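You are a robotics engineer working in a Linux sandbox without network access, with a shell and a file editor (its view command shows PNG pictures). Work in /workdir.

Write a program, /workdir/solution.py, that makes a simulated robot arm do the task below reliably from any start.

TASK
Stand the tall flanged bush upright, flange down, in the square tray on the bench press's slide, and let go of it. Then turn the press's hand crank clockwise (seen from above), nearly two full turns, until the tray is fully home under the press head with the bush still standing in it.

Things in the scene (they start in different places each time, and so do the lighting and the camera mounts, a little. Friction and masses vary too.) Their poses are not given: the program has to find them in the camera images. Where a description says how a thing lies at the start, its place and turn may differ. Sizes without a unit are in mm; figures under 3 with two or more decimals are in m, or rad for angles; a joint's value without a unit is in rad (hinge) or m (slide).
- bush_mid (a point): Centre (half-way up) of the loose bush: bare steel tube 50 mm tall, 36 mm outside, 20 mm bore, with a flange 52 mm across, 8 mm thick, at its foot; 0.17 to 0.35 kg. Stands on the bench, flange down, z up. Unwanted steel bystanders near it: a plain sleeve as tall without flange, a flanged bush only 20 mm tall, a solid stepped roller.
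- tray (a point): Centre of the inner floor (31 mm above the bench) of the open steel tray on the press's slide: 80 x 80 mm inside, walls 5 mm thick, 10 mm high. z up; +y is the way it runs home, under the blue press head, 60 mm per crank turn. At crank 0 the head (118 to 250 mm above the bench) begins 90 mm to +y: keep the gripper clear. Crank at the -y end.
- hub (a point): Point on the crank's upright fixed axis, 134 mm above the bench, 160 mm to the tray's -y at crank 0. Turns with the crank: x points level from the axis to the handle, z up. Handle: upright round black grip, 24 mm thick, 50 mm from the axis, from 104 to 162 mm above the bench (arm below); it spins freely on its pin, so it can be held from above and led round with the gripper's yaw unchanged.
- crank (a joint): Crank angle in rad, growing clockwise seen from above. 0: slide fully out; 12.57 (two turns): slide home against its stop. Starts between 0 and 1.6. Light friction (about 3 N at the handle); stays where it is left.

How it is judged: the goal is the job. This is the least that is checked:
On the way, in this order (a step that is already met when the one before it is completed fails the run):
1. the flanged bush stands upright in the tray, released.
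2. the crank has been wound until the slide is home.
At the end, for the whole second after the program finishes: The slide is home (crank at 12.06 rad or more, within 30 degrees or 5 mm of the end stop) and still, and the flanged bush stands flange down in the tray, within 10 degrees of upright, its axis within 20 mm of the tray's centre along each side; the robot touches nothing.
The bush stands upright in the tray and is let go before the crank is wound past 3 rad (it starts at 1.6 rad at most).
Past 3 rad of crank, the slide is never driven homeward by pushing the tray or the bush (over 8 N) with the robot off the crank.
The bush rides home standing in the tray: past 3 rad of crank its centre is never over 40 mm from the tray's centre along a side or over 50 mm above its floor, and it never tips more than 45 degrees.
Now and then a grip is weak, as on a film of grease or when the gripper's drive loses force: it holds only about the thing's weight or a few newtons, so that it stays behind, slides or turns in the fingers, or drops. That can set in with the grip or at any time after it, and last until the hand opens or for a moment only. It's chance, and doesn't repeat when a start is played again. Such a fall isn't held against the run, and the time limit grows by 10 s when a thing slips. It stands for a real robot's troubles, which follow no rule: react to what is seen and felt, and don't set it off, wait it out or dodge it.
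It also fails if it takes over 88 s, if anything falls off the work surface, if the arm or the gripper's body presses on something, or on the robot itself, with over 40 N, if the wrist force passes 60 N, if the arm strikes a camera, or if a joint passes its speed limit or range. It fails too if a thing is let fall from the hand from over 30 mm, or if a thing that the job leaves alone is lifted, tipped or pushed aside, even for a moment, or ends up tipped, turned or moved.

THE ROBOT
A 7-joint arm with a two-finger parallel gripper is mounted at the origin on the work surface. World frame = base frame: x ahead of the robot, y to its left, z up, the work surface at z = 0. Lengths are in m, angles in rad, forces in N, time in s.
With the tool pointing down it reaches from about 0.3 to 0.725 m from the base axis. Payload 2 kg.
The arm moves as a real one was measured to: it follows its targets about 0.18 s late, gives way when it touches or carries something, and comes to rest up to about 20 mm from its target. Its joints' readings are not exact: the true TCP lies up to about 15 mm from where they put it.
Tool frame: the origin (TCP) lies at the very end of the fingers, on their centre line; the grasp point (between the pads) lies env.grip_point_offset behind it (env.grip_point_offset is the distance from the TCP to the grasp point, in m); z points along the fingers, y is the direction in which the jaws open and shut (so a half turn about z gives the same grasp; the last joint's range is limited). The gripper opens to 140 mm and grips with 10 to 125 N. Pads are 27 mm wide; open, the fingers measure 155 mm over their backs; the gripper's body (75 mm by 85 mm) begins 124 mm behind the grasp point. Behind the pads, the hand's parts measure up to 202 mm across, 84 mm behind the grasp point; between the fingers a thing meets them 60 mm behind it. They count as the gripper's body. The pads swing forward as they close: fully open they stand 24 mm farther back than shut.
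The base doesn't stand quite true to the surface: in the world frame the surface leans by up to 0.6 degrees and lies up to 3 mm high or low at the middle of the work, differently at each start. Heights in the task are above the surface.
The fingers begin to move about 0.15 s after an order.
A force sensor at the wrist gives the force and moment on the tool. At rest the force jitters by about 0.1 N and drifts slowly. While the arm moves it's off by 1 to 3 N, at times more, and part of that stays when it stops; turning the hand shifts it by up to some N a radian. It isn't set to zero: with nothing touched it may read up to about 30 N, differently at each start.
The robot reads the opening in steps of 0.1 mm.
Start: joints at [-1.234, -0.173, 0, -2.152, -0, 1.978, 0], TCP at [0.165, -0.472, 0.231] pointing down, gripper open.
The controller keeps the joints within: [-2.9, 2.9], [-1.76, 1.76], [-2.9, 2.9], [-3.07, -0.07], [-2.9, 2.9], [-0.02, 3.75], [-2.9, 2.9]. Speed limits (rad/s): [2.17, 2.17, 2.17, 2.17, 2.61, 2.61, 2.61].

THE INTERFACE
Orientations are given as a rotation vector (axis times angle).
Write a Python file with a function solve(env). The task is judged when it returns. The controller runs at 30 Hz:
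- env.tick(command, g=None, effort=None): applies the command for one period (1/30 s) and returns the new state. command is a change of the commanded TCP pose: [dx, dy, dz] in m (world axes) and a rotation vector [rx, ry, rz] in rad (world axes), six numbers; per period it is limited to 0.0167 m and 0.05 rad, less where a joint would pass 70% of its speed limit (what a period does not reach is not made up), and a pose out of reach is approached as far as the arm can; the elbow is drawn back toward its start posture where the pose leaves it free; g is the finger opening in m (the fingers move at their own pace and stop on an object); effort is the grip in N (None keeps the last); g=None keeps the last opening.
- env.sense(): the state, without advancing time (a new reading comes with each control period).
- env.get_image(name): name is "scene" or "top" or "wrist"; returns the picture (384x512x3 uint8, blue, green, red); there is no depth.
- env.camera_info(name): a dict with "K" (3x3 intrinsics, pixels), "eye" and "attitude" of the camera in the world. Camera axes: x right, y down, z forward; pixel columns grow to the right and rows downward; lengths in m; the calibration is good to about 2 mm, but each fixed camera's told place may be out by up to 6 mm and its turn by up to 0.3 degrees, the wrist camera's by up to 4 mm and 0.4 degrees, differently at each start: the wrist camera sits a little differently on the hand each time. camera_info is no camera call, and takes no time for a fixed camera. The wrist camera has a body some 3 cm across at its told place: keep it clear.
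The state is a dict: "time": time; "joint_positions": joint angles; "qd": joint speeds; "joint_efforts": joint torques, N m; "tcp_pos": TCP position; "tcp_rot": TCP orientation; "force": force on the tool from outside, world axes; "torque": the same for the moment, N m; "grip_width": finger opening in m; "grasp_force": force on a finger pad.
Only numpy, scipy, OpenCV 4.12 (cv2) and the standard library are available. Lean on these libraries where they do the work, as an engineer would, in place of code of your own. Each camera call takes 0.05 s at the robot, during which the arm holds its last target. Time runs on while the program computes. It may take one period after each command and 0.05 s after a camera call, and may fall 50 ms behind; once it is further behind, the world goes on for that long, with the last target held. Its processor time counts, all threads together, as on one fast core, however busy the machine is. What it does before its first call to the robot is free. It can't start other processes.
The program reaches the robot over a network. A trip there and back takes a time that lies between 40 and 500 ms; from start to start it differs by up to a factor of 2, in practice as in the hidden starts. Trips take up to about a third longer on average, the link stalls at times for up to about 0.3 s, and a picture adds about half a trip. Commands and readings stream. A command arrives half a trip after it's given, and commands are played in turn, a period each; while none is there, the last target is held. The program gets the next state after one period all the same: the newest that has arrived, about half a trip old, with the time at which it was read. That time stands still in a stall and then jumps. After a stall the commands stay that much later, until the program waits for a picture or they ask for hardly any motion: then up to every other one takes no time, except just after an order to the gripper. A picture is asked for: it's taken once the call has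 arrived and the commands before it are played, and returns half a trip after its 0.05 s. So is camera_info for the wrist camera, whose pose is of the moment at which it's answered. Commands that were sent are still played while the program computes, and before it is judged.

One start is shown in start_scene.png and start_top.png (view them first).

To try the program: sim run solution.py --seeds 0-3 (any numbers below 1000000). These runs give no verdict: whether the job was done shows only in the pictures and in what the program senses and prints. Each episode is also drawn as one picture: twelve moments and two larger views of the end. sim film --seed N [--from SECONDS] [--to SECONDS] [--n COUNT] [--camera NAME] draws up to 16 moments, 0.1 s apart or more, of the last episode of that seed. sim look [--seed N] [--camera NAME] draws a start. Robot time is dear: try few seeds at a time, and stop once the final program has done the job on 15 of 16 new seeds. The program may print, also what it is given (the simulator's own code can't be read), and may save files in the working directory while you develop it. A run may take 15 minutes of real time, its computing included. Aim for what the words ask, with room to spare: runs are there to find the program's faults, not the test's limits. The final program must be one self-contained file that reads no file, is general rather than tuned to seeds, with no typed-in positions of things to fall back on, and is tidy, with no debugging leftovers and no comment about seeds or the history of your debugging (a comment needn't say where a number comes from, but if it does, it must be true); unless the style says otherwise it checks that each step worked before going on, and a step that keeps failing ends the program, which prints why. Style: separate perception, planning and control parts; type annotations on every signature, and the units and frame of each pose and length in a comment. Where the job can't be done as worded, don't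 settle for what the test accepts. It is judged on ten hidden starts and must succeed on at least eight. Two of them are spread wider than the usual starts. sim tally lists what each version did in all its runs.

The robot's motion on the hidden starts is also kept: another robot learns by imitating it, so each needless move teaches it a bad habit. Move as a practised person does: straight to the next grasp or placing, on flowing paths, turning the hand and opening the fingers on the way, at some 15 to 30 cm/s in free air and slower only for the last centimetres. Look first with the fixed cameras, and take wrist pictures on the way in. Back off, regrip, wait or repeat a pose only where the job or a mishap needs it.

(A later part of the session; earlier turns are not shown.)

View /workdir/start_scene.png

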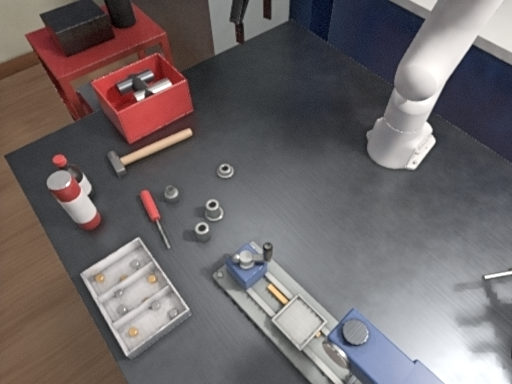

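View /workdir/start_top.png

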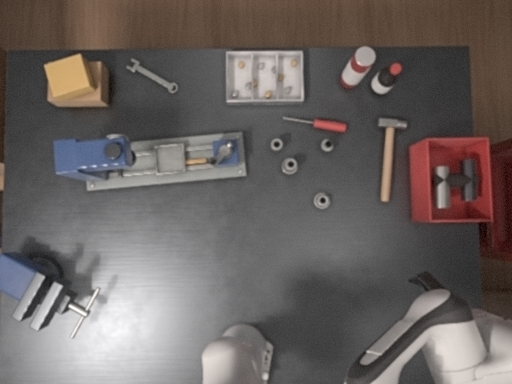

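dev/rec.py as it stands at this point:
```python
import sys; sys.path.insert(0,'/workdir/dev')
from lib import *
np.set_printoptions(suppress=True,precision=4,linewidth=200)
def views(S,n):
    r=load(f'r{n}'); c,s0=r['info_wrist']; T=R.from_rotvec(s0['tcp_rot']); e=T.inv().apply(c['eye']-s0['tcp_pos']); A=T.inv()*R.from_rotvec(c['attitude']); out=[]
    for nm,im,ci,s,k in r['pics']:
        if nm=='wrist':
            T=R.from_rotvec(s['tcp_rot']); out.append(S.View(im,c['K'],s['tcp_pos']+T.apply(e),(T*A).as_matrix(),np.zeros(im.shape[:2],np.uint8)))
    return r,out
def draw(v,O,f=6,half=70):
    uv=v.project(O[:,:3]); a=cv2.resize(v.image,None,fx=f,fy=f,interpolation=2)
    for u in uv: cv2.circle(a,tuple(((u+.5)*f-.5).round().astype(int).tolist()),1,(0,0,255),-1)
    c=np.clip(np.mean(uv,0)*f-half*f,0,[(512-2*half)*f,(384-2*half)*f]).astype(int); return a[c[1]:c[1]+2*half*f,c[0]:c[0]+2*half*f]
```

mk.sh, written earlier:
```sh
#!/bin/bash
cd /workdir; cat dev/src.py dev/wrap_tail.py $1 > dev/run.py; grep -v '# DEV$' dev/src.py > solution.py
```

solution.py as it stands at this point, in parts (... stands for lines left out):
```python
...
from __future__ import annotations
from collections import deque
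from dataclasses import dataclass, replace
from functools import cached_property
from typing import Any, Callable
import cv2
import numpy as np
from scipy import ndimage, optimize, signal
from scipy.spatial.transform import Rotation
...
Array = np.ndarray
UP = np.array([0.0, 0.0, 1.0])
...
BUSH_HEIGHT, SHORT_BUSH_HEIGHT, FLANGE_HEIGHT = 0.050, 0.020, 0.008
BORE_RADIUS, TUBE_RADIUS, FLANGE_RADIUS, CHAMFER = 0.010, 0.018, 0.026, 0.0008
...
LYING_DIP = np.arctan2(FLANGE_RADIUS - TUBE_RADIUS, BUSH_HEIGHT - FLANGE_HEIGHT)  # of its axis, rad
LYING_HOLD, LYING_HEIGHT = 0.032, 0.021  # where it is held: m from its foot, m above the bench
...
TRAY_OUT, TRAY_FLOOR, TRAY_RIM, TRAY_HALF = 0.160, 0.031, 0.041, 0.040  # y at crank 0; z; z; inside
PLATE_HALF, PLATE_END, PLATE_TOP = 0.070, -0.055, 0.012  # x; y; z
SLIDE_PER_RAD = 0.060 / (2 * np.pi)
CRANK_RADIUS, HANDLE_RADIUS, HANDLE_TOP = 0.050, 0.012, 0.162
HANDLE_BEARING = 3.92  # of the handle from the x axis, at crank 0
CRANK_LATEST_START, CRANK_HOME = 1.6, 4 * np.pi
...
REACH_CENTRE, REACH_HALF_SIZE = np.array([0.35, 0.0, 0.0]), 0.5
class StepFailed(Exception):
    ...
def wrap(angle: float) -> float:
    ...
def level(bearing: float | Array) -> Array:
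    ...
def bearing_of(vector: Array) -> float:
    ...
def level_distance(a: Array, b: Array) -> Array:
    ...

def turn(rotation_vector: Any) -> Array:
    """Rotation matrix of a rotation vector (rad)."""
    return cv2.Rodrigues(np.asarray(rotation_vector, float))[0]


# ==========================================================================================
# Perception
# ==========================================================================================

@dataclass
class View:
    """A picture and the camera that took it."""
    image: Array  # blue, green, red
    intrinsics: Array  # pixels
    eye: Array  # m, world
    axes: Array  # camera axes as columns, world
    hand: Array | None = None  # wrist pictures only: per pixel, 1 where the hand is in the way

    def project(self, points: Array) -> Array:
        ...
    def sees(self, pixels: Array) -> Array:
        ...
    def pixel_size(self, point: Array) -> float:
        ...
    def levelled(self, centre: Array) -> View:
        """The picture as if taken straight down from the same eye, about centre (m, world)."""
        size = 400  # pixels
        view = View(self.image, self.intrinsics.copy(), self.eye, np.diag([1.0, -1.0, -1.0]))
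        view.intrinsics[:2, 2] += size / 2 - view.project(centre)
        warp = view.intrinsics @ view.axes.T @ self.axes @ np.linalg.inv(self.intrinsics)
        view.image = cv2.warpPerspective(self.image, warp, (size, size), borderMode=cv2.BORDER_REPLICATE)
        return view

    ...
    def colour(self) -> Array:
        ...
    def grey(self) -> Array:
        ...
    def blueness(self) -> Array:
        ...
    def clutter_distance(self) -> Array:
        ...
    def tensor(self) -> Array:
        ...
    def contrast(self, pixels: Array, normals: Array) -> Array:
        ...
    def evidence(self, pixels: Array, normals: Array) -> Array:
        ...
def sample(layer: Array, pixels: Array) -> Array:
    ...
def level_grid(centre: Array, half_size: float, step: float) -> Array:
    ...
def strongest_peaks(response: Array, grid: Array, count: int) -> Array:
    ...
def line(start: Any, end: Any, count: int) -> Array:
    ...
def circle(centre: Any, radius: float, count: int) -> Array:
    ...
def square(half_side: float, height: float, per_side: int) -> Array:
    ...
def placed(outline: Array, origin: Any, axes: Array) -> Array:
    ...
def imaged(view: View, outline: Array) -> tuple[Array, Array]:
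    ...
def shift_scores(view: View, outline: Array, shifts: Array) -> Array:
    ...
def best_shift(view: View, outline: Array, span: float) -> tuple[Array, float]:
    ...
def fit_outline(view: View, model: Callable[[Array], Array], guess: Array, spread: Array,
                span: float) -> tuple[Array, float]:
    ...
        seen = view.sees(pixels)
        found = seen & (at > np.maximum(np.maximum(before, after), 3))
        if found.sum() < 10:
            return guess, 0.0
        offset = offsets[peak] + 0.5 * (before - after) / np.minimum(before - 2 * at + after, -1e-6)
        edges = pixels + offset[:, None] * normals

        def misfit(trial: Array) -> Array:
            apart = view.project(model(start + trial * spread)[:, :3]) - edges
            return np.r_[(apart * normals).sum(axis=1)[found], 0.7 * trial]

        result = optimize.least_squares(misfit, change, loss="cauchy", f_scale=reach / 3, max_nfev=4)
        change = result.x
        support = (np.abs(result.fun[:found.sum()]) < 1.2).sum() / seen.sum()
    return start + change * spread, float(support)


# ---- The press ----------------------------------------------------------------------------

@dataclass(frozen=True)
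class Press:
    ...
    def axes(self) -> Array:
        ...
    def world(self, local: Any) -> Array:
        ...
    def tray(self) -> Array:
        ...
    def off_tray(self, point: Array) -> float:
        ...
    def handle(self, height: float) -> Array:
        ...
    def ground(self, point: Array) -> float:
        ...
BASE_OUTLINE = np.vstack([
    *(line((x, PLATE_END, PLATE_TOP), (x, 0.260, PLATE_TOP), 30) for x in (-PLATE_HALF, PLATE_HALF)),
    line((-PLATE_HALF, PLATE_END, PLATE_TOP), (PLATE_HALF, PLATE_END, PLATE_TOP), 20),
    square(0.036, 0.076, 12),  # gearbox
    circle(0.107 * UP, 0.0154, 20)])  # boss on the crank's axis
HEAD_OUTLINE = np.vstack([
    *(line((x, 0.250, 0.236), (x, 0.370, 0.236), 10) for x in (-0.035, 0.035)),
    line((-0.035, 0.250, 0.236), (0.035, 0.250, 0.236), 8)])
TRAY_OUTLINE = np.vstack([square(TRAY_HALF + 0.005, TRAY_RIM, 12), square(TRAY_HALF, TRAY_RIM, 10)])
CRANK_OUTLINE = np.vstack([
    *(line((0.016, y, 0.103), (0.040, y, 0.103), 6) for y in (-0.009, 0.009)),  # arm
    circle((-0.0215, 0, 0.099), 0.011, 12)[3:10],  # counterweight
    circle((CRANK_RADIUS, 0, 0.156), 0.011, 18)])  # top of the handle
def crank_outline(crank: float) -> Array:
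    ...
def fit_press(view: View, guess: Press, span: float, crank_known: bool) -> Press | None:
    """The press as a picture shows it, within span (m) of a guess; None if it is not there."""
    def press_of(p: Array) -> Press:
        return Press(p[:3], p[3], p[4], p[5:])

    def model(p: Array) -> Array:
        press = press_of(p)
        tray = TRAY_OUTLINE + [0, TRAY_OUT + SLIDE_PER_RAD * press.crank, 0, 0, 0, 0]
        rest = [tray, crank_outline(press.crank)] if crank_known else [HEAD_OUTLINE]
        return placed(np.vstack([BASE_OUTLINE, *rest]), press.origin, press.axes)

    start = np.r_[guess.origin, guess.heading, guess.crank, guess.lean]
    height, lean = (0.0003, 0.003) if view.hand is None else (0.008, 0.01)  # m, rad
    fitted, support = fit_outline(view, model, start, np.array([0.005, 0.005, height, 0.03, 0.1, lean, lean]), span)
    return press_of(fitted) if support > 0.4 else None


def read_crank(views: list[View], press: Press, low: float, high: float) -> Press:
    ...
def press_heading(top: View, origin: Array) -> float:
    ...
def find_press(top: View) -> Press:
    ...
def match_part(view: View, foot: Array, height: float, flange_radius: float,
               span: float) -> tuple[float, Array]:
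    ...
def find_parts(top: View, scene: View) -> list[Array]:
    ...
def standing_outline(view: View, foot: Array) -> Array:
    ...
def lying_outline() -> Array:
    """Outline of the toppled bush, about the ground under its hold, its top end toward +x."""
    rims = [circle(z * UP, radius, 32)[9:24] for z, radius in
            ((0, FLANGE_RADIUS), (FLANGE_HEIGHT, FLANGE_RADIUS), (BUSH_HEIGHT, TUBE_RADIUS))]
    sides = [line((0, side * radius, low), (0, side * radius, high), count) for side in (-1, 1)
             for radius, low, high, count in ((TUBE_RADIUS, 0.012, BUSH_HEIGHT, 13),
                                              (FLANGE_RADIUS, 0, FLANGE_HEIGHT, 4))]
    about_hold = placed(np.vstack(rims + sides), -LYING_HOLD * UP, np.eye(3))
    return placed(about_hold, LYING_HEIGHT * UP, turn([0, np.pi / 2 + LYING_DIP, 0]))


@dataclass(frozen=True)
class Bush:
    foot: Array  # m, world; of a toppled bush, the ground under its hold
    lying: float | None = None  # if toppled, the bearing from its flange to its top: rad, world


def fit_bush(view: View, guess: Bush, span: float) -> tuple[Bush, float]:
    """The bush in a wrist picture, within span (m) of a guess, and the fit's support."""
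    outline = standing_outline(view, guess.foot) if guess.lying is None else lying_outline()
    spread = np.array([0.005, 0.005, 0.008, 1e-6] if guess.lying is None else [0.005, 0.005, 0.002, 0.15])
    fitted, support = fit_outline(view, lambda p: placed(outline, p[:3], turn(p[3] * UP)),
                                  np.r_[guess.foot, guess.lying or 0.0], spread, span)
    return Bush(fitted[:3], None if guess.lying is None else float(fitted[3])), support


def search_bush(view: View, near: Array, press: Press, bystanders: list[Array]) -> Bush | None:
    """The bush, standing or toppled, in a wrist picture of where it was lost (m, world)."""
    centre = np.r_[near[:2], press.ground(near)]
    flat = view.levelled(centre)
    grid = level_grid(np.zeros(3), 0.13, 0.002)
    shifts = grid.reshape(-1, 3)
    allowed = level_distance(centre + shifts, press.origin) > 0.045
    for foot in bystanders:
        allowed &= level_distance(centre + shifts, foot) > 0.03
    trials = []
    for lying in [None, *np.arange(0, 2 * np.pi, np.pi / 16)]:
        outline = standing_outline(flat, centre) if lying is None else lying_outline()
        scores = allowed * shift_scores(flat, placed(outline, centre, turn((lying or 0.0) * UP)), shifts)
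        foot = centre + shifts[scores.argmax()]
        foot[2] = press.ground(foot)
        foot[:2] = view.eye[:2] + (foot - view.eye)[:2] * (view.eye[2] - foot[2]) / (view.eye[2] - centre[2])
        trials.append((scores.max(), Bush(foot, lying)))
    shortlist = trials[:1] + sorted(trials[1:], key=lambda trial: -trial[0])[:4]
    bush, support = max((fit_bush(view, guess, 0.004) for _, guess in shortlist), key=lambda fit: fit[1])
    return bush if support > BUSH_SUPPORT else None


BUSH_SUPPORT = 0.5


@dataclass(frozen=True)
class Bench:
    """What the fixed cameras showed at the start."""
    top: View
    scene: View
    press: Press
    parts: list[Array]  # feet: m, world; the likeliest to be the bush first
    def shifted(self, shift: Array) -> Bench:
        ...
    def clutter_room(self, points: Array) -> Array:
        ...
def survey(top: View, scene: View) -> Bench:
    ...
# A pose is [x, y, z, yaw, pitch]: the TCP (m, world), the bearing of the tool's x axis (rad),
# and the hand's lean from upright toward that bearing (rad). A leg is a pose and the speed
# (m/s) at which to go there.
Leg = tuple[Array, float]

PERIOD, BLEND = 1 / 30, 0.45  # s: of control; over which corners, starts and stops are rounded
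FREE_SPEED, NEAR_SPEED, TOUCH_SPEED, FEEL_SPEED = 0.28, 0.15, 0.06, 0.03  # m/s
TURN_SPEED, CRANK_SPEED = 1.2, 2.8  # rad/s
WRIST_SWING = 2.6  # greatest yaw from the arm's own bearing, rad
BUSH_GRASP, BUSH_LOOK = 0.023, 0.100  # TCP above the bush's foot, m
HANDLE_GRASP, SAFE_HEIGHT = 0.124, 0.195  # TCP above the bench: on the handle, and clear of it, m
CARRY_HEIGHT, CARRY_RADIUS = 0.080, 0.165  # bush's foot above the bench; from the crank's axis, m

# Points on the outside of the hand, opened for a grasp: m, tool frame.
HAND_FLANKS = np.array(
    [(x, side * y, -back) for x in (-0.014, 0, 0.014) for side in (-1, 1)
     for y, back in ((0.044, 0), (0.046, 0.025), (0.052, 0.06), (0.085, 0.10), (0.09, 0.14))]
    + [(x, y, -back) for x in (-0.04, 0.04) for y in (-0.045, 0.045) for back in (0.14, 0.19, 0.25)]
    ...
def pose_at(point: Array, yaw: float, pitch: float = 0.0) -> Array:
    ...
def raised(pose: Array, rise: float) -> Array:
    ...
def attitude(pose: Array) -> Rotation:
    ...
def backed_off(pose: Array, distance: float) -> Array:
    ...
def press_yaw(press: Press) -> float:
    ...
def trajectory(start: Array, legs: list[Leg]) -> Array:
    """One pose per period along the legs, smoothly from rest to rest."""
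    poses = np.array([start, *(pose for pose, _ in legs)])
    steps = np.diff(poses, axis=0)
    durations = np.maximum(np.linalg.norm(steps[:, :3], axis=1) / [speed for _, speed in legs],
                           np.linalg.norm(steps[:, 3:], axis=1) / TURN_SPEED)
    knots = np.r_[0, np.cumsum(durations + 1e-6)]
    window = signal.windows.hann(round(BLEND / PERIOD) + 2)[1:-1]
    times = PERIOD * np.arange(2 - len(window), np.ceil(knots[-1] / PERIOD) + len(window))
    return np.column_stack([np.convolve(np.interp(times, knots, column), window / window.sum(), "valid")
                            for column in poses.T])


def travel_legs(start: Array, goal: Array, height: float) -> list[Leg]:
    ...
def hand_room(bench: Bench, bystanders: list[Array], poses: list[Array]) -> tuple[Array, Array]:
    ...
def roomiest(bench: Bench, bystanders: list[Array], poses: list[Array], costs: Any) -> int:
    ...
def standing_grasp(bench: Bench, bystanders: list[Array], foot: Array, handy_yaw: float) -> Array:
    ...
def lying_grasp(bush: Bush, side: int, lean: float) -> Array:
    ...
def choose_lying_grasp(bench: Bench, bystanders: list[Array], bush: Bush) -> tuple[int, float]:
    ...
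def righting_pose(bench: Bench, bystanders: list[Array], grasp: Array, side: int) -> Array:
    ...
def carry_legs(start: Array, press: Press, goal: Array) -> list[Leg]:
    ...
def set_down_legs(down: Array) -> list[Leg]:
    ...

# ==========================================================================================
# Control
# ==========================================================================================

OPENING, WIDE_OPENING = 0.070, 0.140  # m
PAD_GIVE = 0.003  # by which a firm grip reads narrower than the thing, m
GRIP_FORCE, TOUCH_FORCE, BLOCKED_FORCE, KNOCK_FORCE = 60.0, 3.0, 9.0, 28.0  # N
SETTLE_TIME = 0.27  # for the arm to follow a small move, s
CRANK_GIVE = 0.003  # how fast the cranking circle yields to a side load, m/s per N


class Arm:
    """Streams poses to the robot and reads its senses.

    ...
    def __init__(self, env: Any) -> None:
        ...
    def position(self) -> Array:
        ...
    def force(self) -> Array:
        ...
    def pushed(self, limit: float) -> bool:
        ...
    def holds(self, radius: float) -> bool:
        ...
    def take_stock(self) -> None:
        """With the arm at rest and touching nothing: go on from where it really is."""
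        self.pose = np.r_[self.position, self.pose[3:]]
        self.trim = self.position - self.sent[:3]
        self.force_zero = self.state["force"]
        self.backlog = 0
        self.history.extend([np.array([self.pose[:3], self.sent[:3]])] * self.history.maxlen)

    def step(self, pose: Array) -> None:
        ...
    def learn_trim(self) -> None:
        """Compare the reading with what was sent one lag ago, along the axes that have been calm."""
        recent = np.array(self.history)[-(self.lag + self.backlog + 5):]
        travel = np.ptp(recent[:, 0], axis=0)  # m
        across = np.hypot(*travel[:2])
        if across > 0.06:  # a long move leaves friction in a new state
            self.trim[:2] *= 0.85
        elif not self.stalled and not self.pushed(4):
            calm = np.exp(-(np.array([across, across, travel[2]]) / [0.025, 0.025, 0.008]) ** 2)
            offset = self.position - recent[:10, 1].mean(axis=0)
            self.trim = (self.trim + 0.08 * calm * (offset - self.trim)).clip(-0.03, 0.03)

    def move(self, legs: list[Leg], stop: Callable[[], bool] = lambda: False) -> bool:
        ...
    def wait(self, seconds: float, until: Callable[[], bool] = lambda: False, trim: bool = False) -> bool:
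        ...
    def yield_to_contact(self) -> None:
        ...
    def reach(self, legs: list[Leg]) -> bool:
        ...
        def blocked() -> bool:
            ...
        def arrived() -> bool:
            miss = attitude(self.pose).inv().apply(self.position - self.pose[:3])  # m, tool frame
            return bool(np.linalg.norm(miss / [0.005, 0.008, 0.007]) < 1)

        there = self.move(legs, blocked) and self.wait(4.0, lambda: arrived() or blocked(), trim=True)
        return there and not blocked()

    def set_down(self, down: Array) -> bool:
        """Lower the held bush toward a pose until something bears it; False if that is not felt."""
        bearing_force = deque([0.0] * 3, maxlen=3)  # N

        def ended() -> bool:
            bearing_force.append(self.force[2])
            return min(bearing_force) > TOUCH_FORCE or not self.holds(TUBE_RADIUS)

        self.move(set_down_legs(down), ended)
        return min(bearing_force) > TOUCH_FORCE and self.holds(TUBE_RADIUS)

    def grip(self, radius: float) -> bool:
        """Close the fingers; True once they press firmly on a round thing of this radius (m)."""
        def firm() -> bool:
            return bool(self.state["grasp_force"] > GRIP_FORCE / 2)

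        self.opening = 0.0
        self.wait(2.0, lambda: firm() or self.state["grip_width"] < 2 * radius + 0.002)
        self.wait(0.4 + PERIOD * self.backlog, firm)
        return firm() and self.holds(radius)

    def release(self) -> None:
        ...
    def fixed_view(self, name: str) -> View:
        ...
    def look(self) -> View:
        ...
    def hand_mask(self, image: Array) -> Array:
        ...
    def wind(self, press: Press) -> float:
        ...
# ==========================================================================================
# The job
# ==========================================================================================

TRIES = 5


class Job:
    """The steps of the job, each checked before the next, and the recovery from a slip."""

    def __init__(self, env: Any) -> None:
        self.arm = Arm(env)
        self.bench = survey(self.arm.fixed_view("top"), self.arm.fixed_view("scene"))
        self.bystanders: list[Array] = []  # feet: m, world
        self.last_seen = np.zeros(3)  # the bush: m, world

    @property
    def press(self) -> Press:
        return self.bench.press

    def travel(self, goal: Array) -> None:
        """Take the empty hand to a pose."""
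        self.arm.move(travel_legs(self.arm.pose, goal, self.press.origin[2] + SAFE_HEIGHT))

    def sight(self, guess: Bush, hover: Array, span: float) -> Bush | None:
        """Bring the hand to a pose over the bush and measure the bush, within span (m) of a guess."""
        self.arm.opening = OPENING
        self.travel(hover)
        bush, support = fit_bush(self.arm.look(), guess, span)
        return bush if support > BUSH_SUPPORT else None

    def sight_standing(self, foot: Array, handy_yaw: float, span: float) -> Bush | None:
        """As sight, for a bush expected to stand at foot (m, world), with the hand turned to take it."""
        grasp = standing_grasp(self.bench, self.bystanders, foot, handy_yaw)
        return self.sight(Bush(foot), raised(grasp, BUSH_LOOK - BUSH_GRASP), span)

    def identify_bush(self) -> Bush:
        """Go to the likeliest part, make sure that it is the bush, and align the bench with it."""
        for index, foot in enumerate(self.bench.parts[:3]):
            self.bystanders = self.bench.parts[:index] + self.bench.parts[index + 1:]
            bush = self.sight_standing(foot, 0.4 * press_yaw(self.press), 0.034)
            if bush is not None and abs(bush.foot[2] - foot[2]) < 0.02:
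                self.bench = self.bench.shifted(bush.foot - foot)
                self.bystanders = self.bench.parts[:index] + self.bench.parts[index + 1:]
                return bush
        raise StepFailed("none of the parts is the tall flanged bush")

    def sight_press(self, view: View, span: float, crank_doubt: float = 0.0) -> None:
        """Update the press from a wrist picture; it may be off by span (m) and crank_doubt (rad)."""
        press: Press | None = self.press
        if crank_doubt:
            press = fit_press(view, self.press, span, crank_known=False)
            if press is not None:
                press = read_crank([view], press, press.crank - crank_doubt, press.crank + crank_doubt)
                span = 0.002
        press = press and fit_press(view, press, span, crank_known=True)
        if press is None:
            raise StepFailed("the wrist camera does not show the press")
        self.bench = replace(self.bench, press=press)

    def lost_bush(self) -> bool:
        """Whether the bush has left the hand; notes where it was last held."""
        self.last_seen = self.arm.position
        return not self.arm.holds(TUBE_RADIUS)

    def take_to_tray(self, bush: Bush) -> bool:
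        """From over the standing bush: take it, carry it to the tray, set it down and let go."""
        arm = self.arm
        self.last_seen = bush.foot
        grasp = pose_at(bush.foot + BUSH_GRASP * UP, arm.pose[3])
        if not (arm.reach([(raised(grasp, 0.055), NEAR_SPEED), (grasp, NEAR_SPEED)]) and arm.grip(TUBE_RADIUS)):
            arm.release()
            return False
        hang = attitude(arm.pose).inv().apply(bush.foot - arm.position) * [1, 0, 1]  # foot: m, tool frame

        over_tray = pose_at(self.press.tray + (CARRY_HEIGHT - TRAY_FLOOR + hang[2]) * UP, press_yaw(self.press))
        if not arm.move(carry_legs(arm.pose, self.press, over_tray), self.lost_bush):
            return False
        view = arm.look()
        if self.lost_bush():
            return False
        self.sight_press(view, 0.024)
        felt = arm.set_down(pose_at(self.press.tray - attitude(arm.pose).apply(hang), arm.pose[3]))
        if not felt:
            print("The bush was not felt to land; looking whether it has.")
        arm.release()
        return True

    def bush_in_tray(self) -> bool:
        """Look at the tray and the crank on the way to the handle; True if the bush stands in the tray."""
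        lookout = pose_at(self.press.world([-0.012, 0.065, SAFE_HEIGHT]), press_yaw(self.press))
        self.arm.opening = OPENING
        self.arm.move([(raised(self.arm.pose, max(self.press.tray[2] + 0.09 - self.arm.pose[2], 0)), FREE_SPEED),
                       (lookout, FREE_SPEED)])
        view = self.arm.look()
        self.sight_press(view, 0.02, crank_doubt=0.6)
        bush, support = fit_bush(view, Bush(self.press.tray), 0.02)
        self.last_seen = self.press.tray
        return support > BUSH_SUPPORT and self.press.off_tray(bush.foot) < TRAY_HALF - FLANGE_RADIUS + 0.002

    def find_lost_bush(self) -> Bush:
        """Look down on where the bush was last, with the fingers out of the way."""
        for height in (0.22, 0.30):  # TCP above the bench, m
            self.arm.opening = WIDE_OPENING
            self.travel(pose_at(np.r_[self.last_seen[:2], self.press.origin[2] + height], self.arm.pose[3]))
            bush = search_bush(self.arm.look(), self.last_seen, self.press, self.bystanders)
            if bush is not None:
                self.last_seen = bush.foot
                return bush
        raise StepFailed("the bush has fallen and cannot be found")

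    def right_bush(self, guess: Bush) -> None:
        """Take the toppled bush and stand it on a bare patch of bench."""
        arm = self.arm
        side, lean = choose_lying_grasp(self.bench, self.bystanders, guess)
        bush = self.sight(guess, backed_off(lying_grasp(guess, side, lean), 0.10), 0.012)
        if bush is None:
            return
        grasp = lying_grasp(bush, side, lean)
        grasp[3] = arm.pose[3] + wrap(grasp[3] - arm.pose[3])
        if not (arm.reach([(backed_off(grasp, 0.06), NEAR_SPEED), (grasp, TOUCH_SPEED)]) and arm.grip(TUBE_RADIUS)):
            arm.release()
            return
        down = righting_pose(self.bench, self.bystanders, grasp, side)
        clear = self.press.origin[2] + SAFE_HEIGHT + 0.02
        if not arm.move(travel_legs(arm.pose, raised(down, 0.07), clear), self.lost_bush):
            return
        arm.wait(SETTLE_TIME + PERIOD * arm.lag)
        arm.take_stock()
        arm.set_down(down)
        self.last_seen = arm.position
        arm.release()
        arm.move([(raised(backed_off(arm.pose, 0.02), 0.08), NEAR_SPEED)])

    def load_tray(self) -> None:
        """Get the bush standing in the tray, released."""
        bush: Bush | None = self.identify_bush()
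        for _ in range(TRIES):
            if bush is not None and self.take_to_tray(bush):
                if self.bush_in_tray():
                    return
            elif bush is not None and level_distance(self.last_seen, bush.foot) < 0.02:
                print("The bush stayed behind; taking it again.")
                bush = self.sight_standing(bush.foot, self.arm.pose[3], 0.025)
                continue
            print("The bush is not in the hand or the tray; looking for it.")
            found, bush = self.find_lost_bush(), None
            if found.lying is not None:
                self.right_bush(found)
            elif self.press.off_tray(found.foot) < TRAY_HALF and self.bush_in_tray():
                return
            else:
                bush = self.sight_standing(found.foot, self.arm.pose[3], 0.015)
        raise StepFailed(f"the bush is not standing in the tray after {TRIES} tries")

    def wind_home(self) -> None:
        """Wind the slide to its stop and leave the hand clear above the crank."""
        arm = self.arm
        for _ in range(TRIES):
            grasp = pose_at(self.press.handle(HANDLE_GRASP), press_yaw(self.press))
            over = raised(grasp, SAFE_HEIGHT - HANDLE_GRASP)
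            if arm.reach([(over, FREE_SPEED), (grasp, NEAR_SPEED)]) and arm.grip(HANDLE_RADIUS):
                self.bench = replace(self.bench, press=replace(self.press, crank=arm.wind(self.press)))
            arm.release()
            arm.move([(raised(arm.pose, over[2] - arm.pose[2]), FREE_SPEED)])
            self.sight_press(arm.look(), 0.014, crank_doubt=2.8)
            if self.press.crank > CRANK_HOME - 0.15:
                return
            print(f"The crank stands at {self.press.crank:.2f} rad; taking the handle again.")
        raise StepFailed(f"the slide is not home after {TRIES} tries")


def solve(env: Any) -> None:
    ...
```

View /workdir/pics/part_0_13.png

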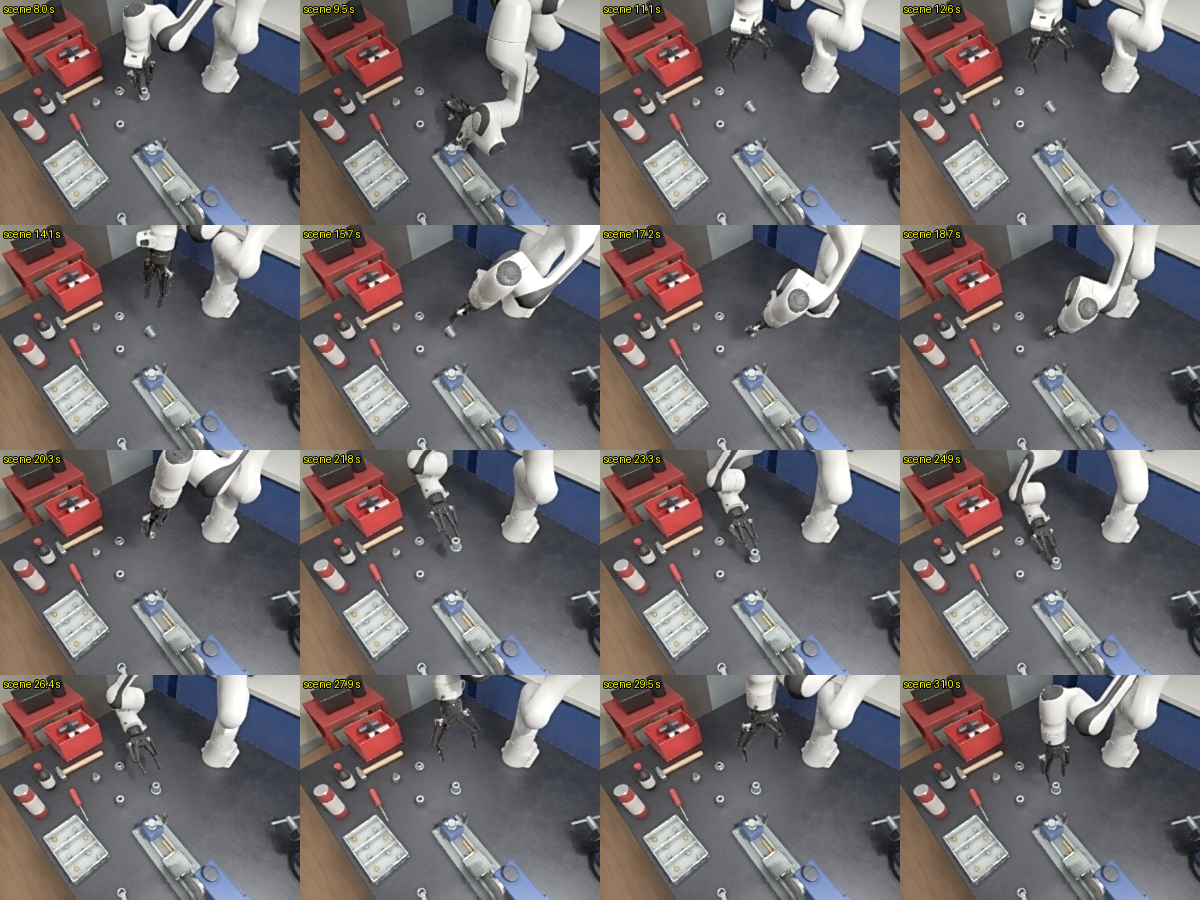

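```bash
cd /workdir; python3 - <<'E'
s=open('dev/src.py').read()
def rep(a,b):
    global s
    assert s.count(a)==1,(s.count(a),a); s=s.replace(a,b)
rep('''        def misfit(trial: Array) -> Array:
            apart = view.project(model(start + trial * spread)[:, :3]) - edges
            return np.r_[(apart * normals).sum(axis=1)[found], 0.7 * trial]

        result = optimize.least_squares(misfit, change, loss="cauchy", f_scale=reach / 3, max_nfev=4)
        change = result.x
        support = (np.abs(result.fun[:found.sum()]) < 1.2).sum() / seen.sum()
''','''        def gaps(trial: Array) -> Array:
            return ((view.project(model(start + trial * spread)[:, :3]) - edges) * normals).sum(axis=1)[found]

        def misfit(trial: Array) -> Array:  # Cauchy loss on the edges, plain squares on the prior
            scaled = gaps(trial) * 3 / reach
            return np.r_[reach / 3 * np.sign(scaled) * np.sqrt(np.log1p(scaled ** 2)), 0.7 * trial]

        change = optimize.least_squares(misfit, change, max_nfev=5).x
        support = (np.abs(gaps(change)) < 1.2).sum() / max(seen.sum(), 60)
''')
rep('''    height, lean = (0.0003, 0.003) if view.hand is None else (0.008, 0.01)  # m, rad
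    fitted, support = fit_outline(view, model, start, np.array([0.005, 0.005, height, 0.03, 0.1, lean, lean]), span)
''','''    height, lean = (0.0003, 0.002) if view.hand is None else (0.008, 0.01)  # m, rad
    spread = np.array([0.005, 0.005, height, 0.03, 0.1, lean, lean])
    fitted, support = fit_outline(view, model, start, spread, span)
''')
rep("return press_of(fitted) if support > 0.4 else None","return press_of(fitted) if support > PRESS_SUPPORT else None")
rep('''BUSH_SUPPORT = 0.5


''','')
rep('''# Perception
# ==========================================================================================
''','''# Perception
# ==========================================================================================

# Least share of an outline that must lie on edges for the thing to count as seen.
PRESS_SUPPORT, STANDING_SUPPORT, LYING_SUPPORT = 0.4, 0.5, 0.6

''')
a=s.index("def fit_bush"); b=s.index("def search_bush")
s=s[:a]+'''def fit_bush(view: View, guess: Bush, span: float) -> Bush | None:
    """The bush in a wrist picture, within span (m) of a guess; None if it is not there."""
    standing = guess.lying is None
    outline = standing_outline(view, guess.foot) if standing else lying_outline()
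    spread = np.array([0.005, 0.005, 0.008, 1e-6] if standing else [0.005, 0.005, 0.002, 0.15])
    fitted, support = fit_outline(view, lambda p: placed(outline, p[:3], turn(p[3] * UP)),
                                  np.r_[guess.foot, guess.lying or 0.0], spread, span)
    log("bush", fitted, fitted[:3] - guess.foot, support)  # DEV
    if support < (STANDING_SUPPORT if standing else LYING_SUPPORT):
        return None
    return Bush(fitted[:3], None if standing else float(fitted[3]), support)


'''+s[b:]
rep('''to its top: rad, world
''','''to its top: rad, world
    support: float = 0.0  # of the fit that found it
''')
rep('''    grid = level_grid(np.zeros(3), 0.13, 0.002)
    shifts = grid.reshape(-1, 3)
''','''    shifts = level_grid(np.zeros(3), 0.15, 0.002).reshape(-1, 3)
''')
rep("size = 400  # pixels","size = 360  # pixels")
rep('''        foot = centre + shifts[scores.argmax()]
        foot[2] = press.ground(foot)
        foot[:2] = view.eye[:2] + (foot - view.eye)[:2] * (view.eye[2] - foot[2]) / (view.eye[2] - centre[2])
        trials''','''        ray = centre + shifts[scores.argmax()] - view.eye
        foot = view.eye + ray * (press.ground(view.eye + ray) - view.eye[2]) / ray[2]
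        trials''')
rep('''    bush, support = max((fit_bush(view, guess, 0.004) for _, guess in shortlist), key=lambda fit: fit[1])
    return bush if support > BUSH_SUPPORT else None
''','''    fits = [fit_bush(view, guess, 0.004) for _, guess in shortlist]
    return max(filter(None, fits), key=lambda bush: bush.support, default=None)
''')
rep("[:4]\n    log(\"shortlist\"","[:6]\n    log(\"shortlist\"")
rep("TURN_SPEED, CRANK_SPEED = 1.2, 2.8","YAW_SPEED, PITCH_SPEED, CRANK_SPEED = 1.2, 0.7, 2.8")
rep("np.linalg.norm(steps[:, 3:], axis=1) / TURN_SPEED)","np.linalg.norm(steps[:, 3:] / [YAW_SPEED, PITCH_SPEED], axis=1))")
rep("CARRY_RADIUS = 0.080, 0.165","CARRY_RADIUS = 0.088, 0.165")
rep("60.0, 3.0, 9.0, 28.0","60.0, 3.0, 10.0, 28.0")
rep("[0.005, 0.008, 0.007]","[0.005, 0.011, 0.008]")
rep('''        self.trim = self.position - self.sent[:3]
''','''        self.trim = (self.position - self.sent[:3]).clip(-MAX_TRIM, MAX_TRIM)
        self.sent[:3] = self.position - self.trim  # any more is motion that the controller left out
''')
rep(".clip(-0.03, 0.03)",".clip(-MAX_TRIM, MAX_TRIM)")
rep("SETTLE_TIME = 0.27","MAX_TRIM = 0.025  # m\nSETTLE_TIME = 0.27")
a=s.index("    def set_down(self"); b=s.index("    def grip(self")
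s=s[:a]+'''    def set_down(self, down: Array) -> bool:
        """Lower the held bush toward a pose until something bears it; False if that is not felt."""
        borne = deque([False] * 3, maxlen=3)

        def ended() -> bool:
            early = self.position[2] - down[2] > 0.01  # then only a clear push counts
            borne.append(self.force[2] > (2.5 * TOUCH_FORCE if early else TOUCH_FORCE))
            return all(borne) or not self.holds(TUBE_RADIUS)

        self.move(set_down_legs(down), ended)
        log("down", self.position - down[:3], self.pose[2] - down[2], self.force)  # DEV
        return all(borne)

'''+s[b:]
a=s.index("class Job:"); b=s.index("    def wind_home")
s=s[:a]+'''class Job:
    """The steps of the job, each checked before the next, and the recovery from a slip."""

    def __init__(self, env: Any) -> None:
        self.arm = Arm(env)
        self.bench = survey(self.arm.fixed_view("top"), self.arm.fixed_view("scene"))
        self.bystanders: list[Array] = []  # feet: m, world
        self.trail: list[Array] = []  # where the bush has been since it was last seen: m, world

    @property
    def press(self) -> Press:
        return self.bench.press

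    def travel_to(self, goal: Array) -> list[Leg]:
        """Legs from here to a pose that pass above the crank."""
        return travel_legs(self.arm.pose, goal, self.press.origin[2] + SAFE_HEIGHT)

    def sight(self, guess: Bush, hover: Array, span: float) -> Bush | None:
        """Bring the hand to a pose over the bush and measure the bush, within span (m) of a guess."""
        self.trail = [guess.foot]
        self.arm.opening = OPENING
        self.arm.move(self.travel_to(hover))
        return fit_bush(self.arm.look(), guess, span)

    def sight_standing(self, foot: Array, span: float) -> Bush | None:
        """As sight, for a bush expected to stand at foot (m, world), with the hand turned to take it."""
        handy_yaw = self.arm.pose[3] + 0.65 * (press_yaw(self.press) - self.arm.pose[3])
        grasp = standing_grasp(self.bench, self.bystanders, foot, handy_yaw)
        return self.sight(Bush(foot), raised(grasp, BUSH_LOOK - BUSH_GRASP), span)

    def sight_press(self, view: View, span: float, crank_doubt: float = 0.0) -> None:
        """Update the press from a wrist picture; it may be off by span (m) and crank_doubt (rad)."""
        press: Press | None = self.press
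        if crank_doubt:
            base = fit_press(view, self.press, span, crank_known=False)
            press = base and read_crank([view], base, base.crank - crank_doubt, base.crank + crank_doubt)
        press = press and fit_press(view, press, 0.002 if crank_doubt else span, crank_known=True)
        if press is None:
            raise StepFailed("the wrist camera does not show the press")
        self.bench = replace(self.bench, press=press)

    def identify_bush(self) -> Bush:
        """Go to the likeliest part, make sure that it is the bush, and align the bench with it."""
        for index, foot in enumerate(self.bench.parts[:2]):
            self.bystanders = self.bench.parts[:index] + self.bench.parts[index + 1:]
            bush = self.sight_standing(foot, 0.034)
            if bush is not None and bush.foot[2] > foot[2] - 0.016:  # the short bush would seem sunken
                self.bench = self.bench.shifted(bush.foot - foot)
                self.bystanders = [part + bush.foot - foot for part in self.bystanders]
                return bush
        raise StepFailed("none of the parts is the tall flanged bush")

    def take(self, legs: list[Leg], radius: float) -> bool:
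        """Reach for a round thing of this radius (m) and grip it, or else open the hand again."""
        if self.arm.reach(legs) and self.arm.grip(radius):
            return True
        self.arm.release()
        return False

    def lost_bush(self) -> bool:
        """Whether the bush has left the hand; keeps the trail."""
        self.trail.append(self.arm.position)
        return not self.arm.holds(TUBE_RADIUS)

    def take_to_tray(self, bush: Bush) -> bool:
        """From over the standing bush: take it, carry it to the tray, set it down and let go."""
        arm = self.arm
        grasp = pose_at(bush.foot + BUSH_GRASP * UP, arm.pose[3])
        if not self.take([(raised(grasp, 0.055), NEAR_SPEED), (grasp, NEAR_SPEED)], TUBE_RADIUS):
            return False
        hang = attitude(arm.pose).inv().apply(bush.foot - arm.position) * [1, 0, 1]  # foot: m, tool frame
        over_tray = self.press.tray + (CARRY_HEIGHT - TRAY_FLOOR + hang[2]) * UP
        if not arm.move(carry_legs(arm.pose, self.press, pose_at(over_tray, press_yaw(self.press))), self.lost_bush):
            return False
        view = arm.look()
        if self.lost_bush():
            return False
        self.sight_press(view, 0.024)
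        if not arm.set_down(pose_at(self.press.tray - attitude(arm.pose).apply(hang), arm.pose[3])):
            print("The bush was not felt to land; looking whether it has.")
        arm.release()
        return True

    def bush_in_tray(self) -> bool:
        """Look at the tray and the crank on the way to the handle; True if the bush stands in the tray."""
        arm = self.arm
        off_bush = raised(arm.pose, max(self.press.tray[2] + BUSH_HEIGHT + 0.04 - arm.pose[2], 0))
        lookout = pose_at(self.press.world([-0.012, 0.065, SAFE_HEIGHT]), press_yaw(self.press))
        arm.opening = OPENING
        arm.move([(off_bush, FREE_SPEED), (lookout, FREE_SPEED)])
        view = arm.look()
        self.sight_press(view, 0.02, crank_doubt=0.6)
        bush = fit_bush(view, Bush(self.press.tray), 0.02)
        return bush is not None and self.press.off_tray(bush.foot) < TRAY_HALF - FLANGE_RADIUS - 0.002

    def find_lost_bush(self) -> Bush:
        """Look down on the bush's trail, from its end back, with the fingers out of the way."""
        spots = self.trail[-1:]
        for point in reversed(self.trail):
            if level_distance(point, spots[-1]) > 0.15:
                spots.append(point)
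        for spot in spots:
            within_reach = min(level_distance(spot, np.zeros(3)), 0.66) * level(bearing_of(spot))
            self.arm.opening = WIDE_OPENING
            lookout = pose_at(within_reach + (self.press.origin[2] + SEARCH_HEIGHT) * UP, self.arm.pose[3])
            self.arm.move(self.travel_to(lookout))
            bush = search_bush(self.arm.look(), spot, self.press, self.bystanders)
            if bush is not None:
                return bush
        raise StepFailed("the bush has fallen and cannot be found")

    def right_bush(self, guess: Bush) -> Array | None:
        """Take the toppled bush and stand it on bare bench; returns its foot (m, world) if that was done."""
        arm = self.arm
        side, lean = choose_lying_grasp(self.bench, self.bystanders, guess)
        bush = self.sight(guess, backed_off(lying_grasp(guess, side, lean), 0.10), 0.012)
        if bush is None:
            return None
        grasp = lying_grasp(bush, side, lean)
        grasp[3] = arm.pose[3] + wrap(grasp[3] - arm.pose[3])
        if not self.take([(backed_off(grasp, 0.06), NEAR_SPEED), (grasp, TOUCH_SPEED)], TUBE_RADIUS):
            return None
        down = righting_pose(self.bench, self.bystanders, grasp, side)
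        if not arm.move(travel_legs(arm.pose, raised(down, 0.07), self.press.origin[2] + SAFE_HEIGHT + 0.03),
                        self.lost_bush):
            return None
        arm.wait(SETTLE_TIME + PERIOD * arm.lag)  # the roll has shifted the force sensor's zero
        arm.take_stock()
        arm.set_down(down)
        foot = np.r_[arm.position[:2], self.press.origin[2]]
        arm.release()
        arm.move([(raised(backed_off(arm.pose, 0.02), 0.08), FREE_SPEED)])
        return foot

    def load_tray(self) -> None:
        """Get the bush standing in the tray, released."""
        bush: Bush | None = self.identify_bush()
        for _ in range(TRIES):
            if bush is not None and self.take_to_tray(bush) and self.bush_in_tray():
                return
            if bush is not None and level_distance(self.trail[-1], bush.foot) < 0.03:
                print("The bush stayed behind; taking it again.")
                foot: Array | None = bush.foot
            else:
                print("The bush is not where it should be; looking for it.")
                found = self.find_lost_bush()
                foot = found.foot if found.lying is None else self.right_bush(found)
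                if foot is not None and self.press.off_tray(foot) < 0.005 and self.bush_in_tray():
                    return
            bush = None if foot is None else self.sight_standing(foot, 0.025)
        raise StepFailed(f"the bush is not standing in the tray after {TRIES} tries")

'''+s[b:]
rep("if arm.reach([(over, FREE_SPEED), (grasp, NEAR_SPEED)]) and arm.grip(HANDLE_RADIUS):\n                self.bench = replace(self.bench, press=replace(self.press, crank=arm.wind(self.press)))\n            arm.release()\n",
"if self.take([(over, FREE_SPEED), (grasp, NEAR_SPEED)], HANDLE_RADIUS):\n                self.bench = replace(self.bench, press=replace(self.press, crank=arm.wind(self.press)))\n                arm.release()\n")
rep("CARRY_HEIGHT, CARRY_RADIUS =","SEARCH_HEIGHT = 0.25  # TCP above the bench when looking for a fallen bush, m\nCARRY_HEIGHT, CARRY_RADIUS =")
open('dev/src.py','w').write(s)
E
dev/mk.sh; cat > dev/t2.py <<'E'
import sys,time; sys.path.insert(0,'dev')
from rec import *
import src as S
L=[]; S.log=lambda tag,*a: L.append((tag,a))
def V(im,c): return S.View(im,c['K'],c['eye'],R.from_rotvec(c['attitude']).as_matrix())
log,pics=load('id1')
for k in (5,6,7):
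    v=V(pics[k][1],pics[k][2]); v.hand=np.zeros((384,512),np.uint8); S.fit_bush(v,S.Bush(np.array([.6,.254,.041])),.02); print('empty tray',L[-1][1][-1])
for n in range(5,14):
    r,W=views(S,n); b=S.survey(V(*r['pics'][0][1:3]),V(*r['pics'][1][1:3])); out=f'{n} lean {b.press.lean} c{b.press.crank:.2f} '
    bu=S.fit_bush(W[0],S.Bush(b.parts[0]),.034); out+=f'bush {bu.support:.2f} z{bu.foot[2]:.4f} | others '
    for p in b.parts[1:]:
        p=p+bu.foot-b.parts[0]
        if W[0].sees(W[0].project(p[None]+[[0,0,.03]]))[0]: S.fit_bush(W[0],S.Bush(p),.02); out+=f'({L[-1][1][-1]:.2f} z{L[-1][1][1][2]:.3f}) '
    P=[S.Press(**a[0]) for _,tag,a in r['log'] if tag=='press'][-1]; t=time.process_time()
    p=S.fit_press(W[-1],P,.014,False); c=S.read_crank([W[-1]],p,9.5,15.5); q=S.fit_press(W[-1],c,.002,True)
    print(out,f'final {c.crank:.2f} {q.crank:.2f} {time.process_time()-t:.3f}')
for i in range(16):
    d=load(f'g{i}'); L.clear(); b=S.survey(V(*d['top']),V(*d['scene'])); print(i,b.press.origin,round(b.press.heading,3),round(3.92-b.press.crank,2),b.press.lean,[round(a[-1],2) for t,a in L if t=='press'],L[-1][1][0])
E
OPENBLAS_NUM_THREADS=1 python3 dev/t2.py
```

```text
empty tray 0.34
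empty tray 0.375
empty tray 0.4105263157894737
5 lean [-0. -0.] c0.98 bush 0.83 z0.0045 | others (0.34 z-0.010) (0.59 z-0.001)  final 12.54 12.57 0.031
6 lean [ 0.0004 -0.0006] c1.06 bush 0.80 z0.0027 | others (0.67 z-0.007)  final 12.54 12.54 0.028
7 lean [-0.0003  0.0005] c1.34 bush 0.70 z0.0102 | others (0.00 z0.000) (0.40 z-0.004)  final 12.54 12.56 0.029
8 lean [0.0005 0.0015] c0.98 bush 0.67 z0.0055 | others (0.24 z0.001) (0.28 z0.001)  final 12.54 12.54 0.029
9 lean [-0.0008  0.0008] c0.46 bush 0.80 z0.0058 | others (0.40 z0.001) (0.47 z0.001)  final 12.54 12.54 0.029
10 lean [ 0.0007 -0.    ] c0.18 bush 0.77 z0.0024 | others (0.54 z-0.000) (0.43 z0.004)  final 12.54 12.57 0.030
11 lean [0.0002 0.0001] c1.34 bush 0.79 z0.0012 | others (0.37 z0.004) (0.56 z-0.006)  final 12.58 12.57 0.030
12 lean [-0.0004 -0.0006] c0.46 bush 0.63 z0.0074 | others (0.20 z-0.006) (0.57 z-0.001) (0.35 z-0.005)  final 12.58 12.57 0.030
13 lean [-0.0008  0.0001] c1.30 bush 0.71 z0.0089 | others (0.33 z-0.004) (0.53 z0.000) (0.43 z-0.007)  final 12.54 12.53 0.030
0 [0.5565 0.0971 0.0001] -0.243 3.46 [0.0005 0.0004] [0.76, 0.76] [1.7536 0.2932 0.2817 0.2402]
1 [0.6102 0.1161 0.    ] 0.222 3.62 [0.0002 0.0008] [0.84, 0.71] [1.744  0.3105 0.2872 0.0092]
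2 [0.4383 0.0877 0.    ] -0.211 3.34 [-0.0005  0.001 ] [0.72, 0.71] [ 1.8354  0.3281  0.238  -0.0288]
3 [0.4348 0.022  0.    ] 0.044 2.82 [-0.0003 -0.0013] [0.82, 0.74] [ 1.7626  0.3102  0.1527 -0.0051]
4 [ 0.6039 -0.065   0.    ] -0.215 3.62 [-0.0002  0.0017] [0.79, 0.76] [ 1.6318  0.2925  0.1753 -0.1152]
5 [ 0.5347 -0.0436  0.    ] -0.112 2.86 [ 0.0005 -0.0007] [0.79, 0.79] [1.8706 0.583  0.2848 0.0608]
6 [0.5214 0.0846 0.    ] -0.052 2.58 [-0.0001  0.0007] [0.67, 0.78] [ 1.597   0.2081  0.1906 -0.1158]
7 [0.5523 0.0631 0.    ] 0.142 2.94 [0.0002 0.0013] [0.7, 0.75] [ 1.3016  0.3914  0.1512 -0.0021]
8 [ 0.4743 -0.0845  0.0001] -0.138 2.94 [-0.0003  0.0002] [0.85, 0.7] [ 1.5703  0.4985  0.0002 -0.1281]
9 [0.5961 0.0642 0.    ] 0.136 3.46 [-0.0009  0.0007] [0.8, 0.73] [1.8574 0.2279 0.0967 0.0749]
10 [ 0.4754 -0.0448  0.    ] -0.231 2.58 [-0.0001 -0.0001] [0.71, 0.65] [1.5027 0.2144 0.118  0.1148]
11 [0.5218 0.0228 0.    ] -0.175 3.7 [0.0009 0.0004] [0.79, 0.74] [1.7886 0.4814 0.4062 0.1675]
12 [ 0.4438  0.1125 -0.    ] -0.162 3.46 [-0.0004 -0.0006] [0.72, 0.75] [ 1.2255  0.0912  0.0871 -0.0489]
13 [0.57   0.0873 0.    ] -0.121 2.62 [-0.0007  0.0002] [0.76, 0.75] [1.8606 0.424  0.0938 0.0834]
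14 [0.483  0.1048 0.    ] 0.183 2.34 [-0.0005  0.0002] [0.86, 0.76] [ 1.5162  0.389  -0.1496]
15 [ 0.423  -0.0267 -0.    ] -0.229 3.06 [0.0009 0.0013] [0.74, 0.77] [ 1.3758  0.1243 -0.0405]
```

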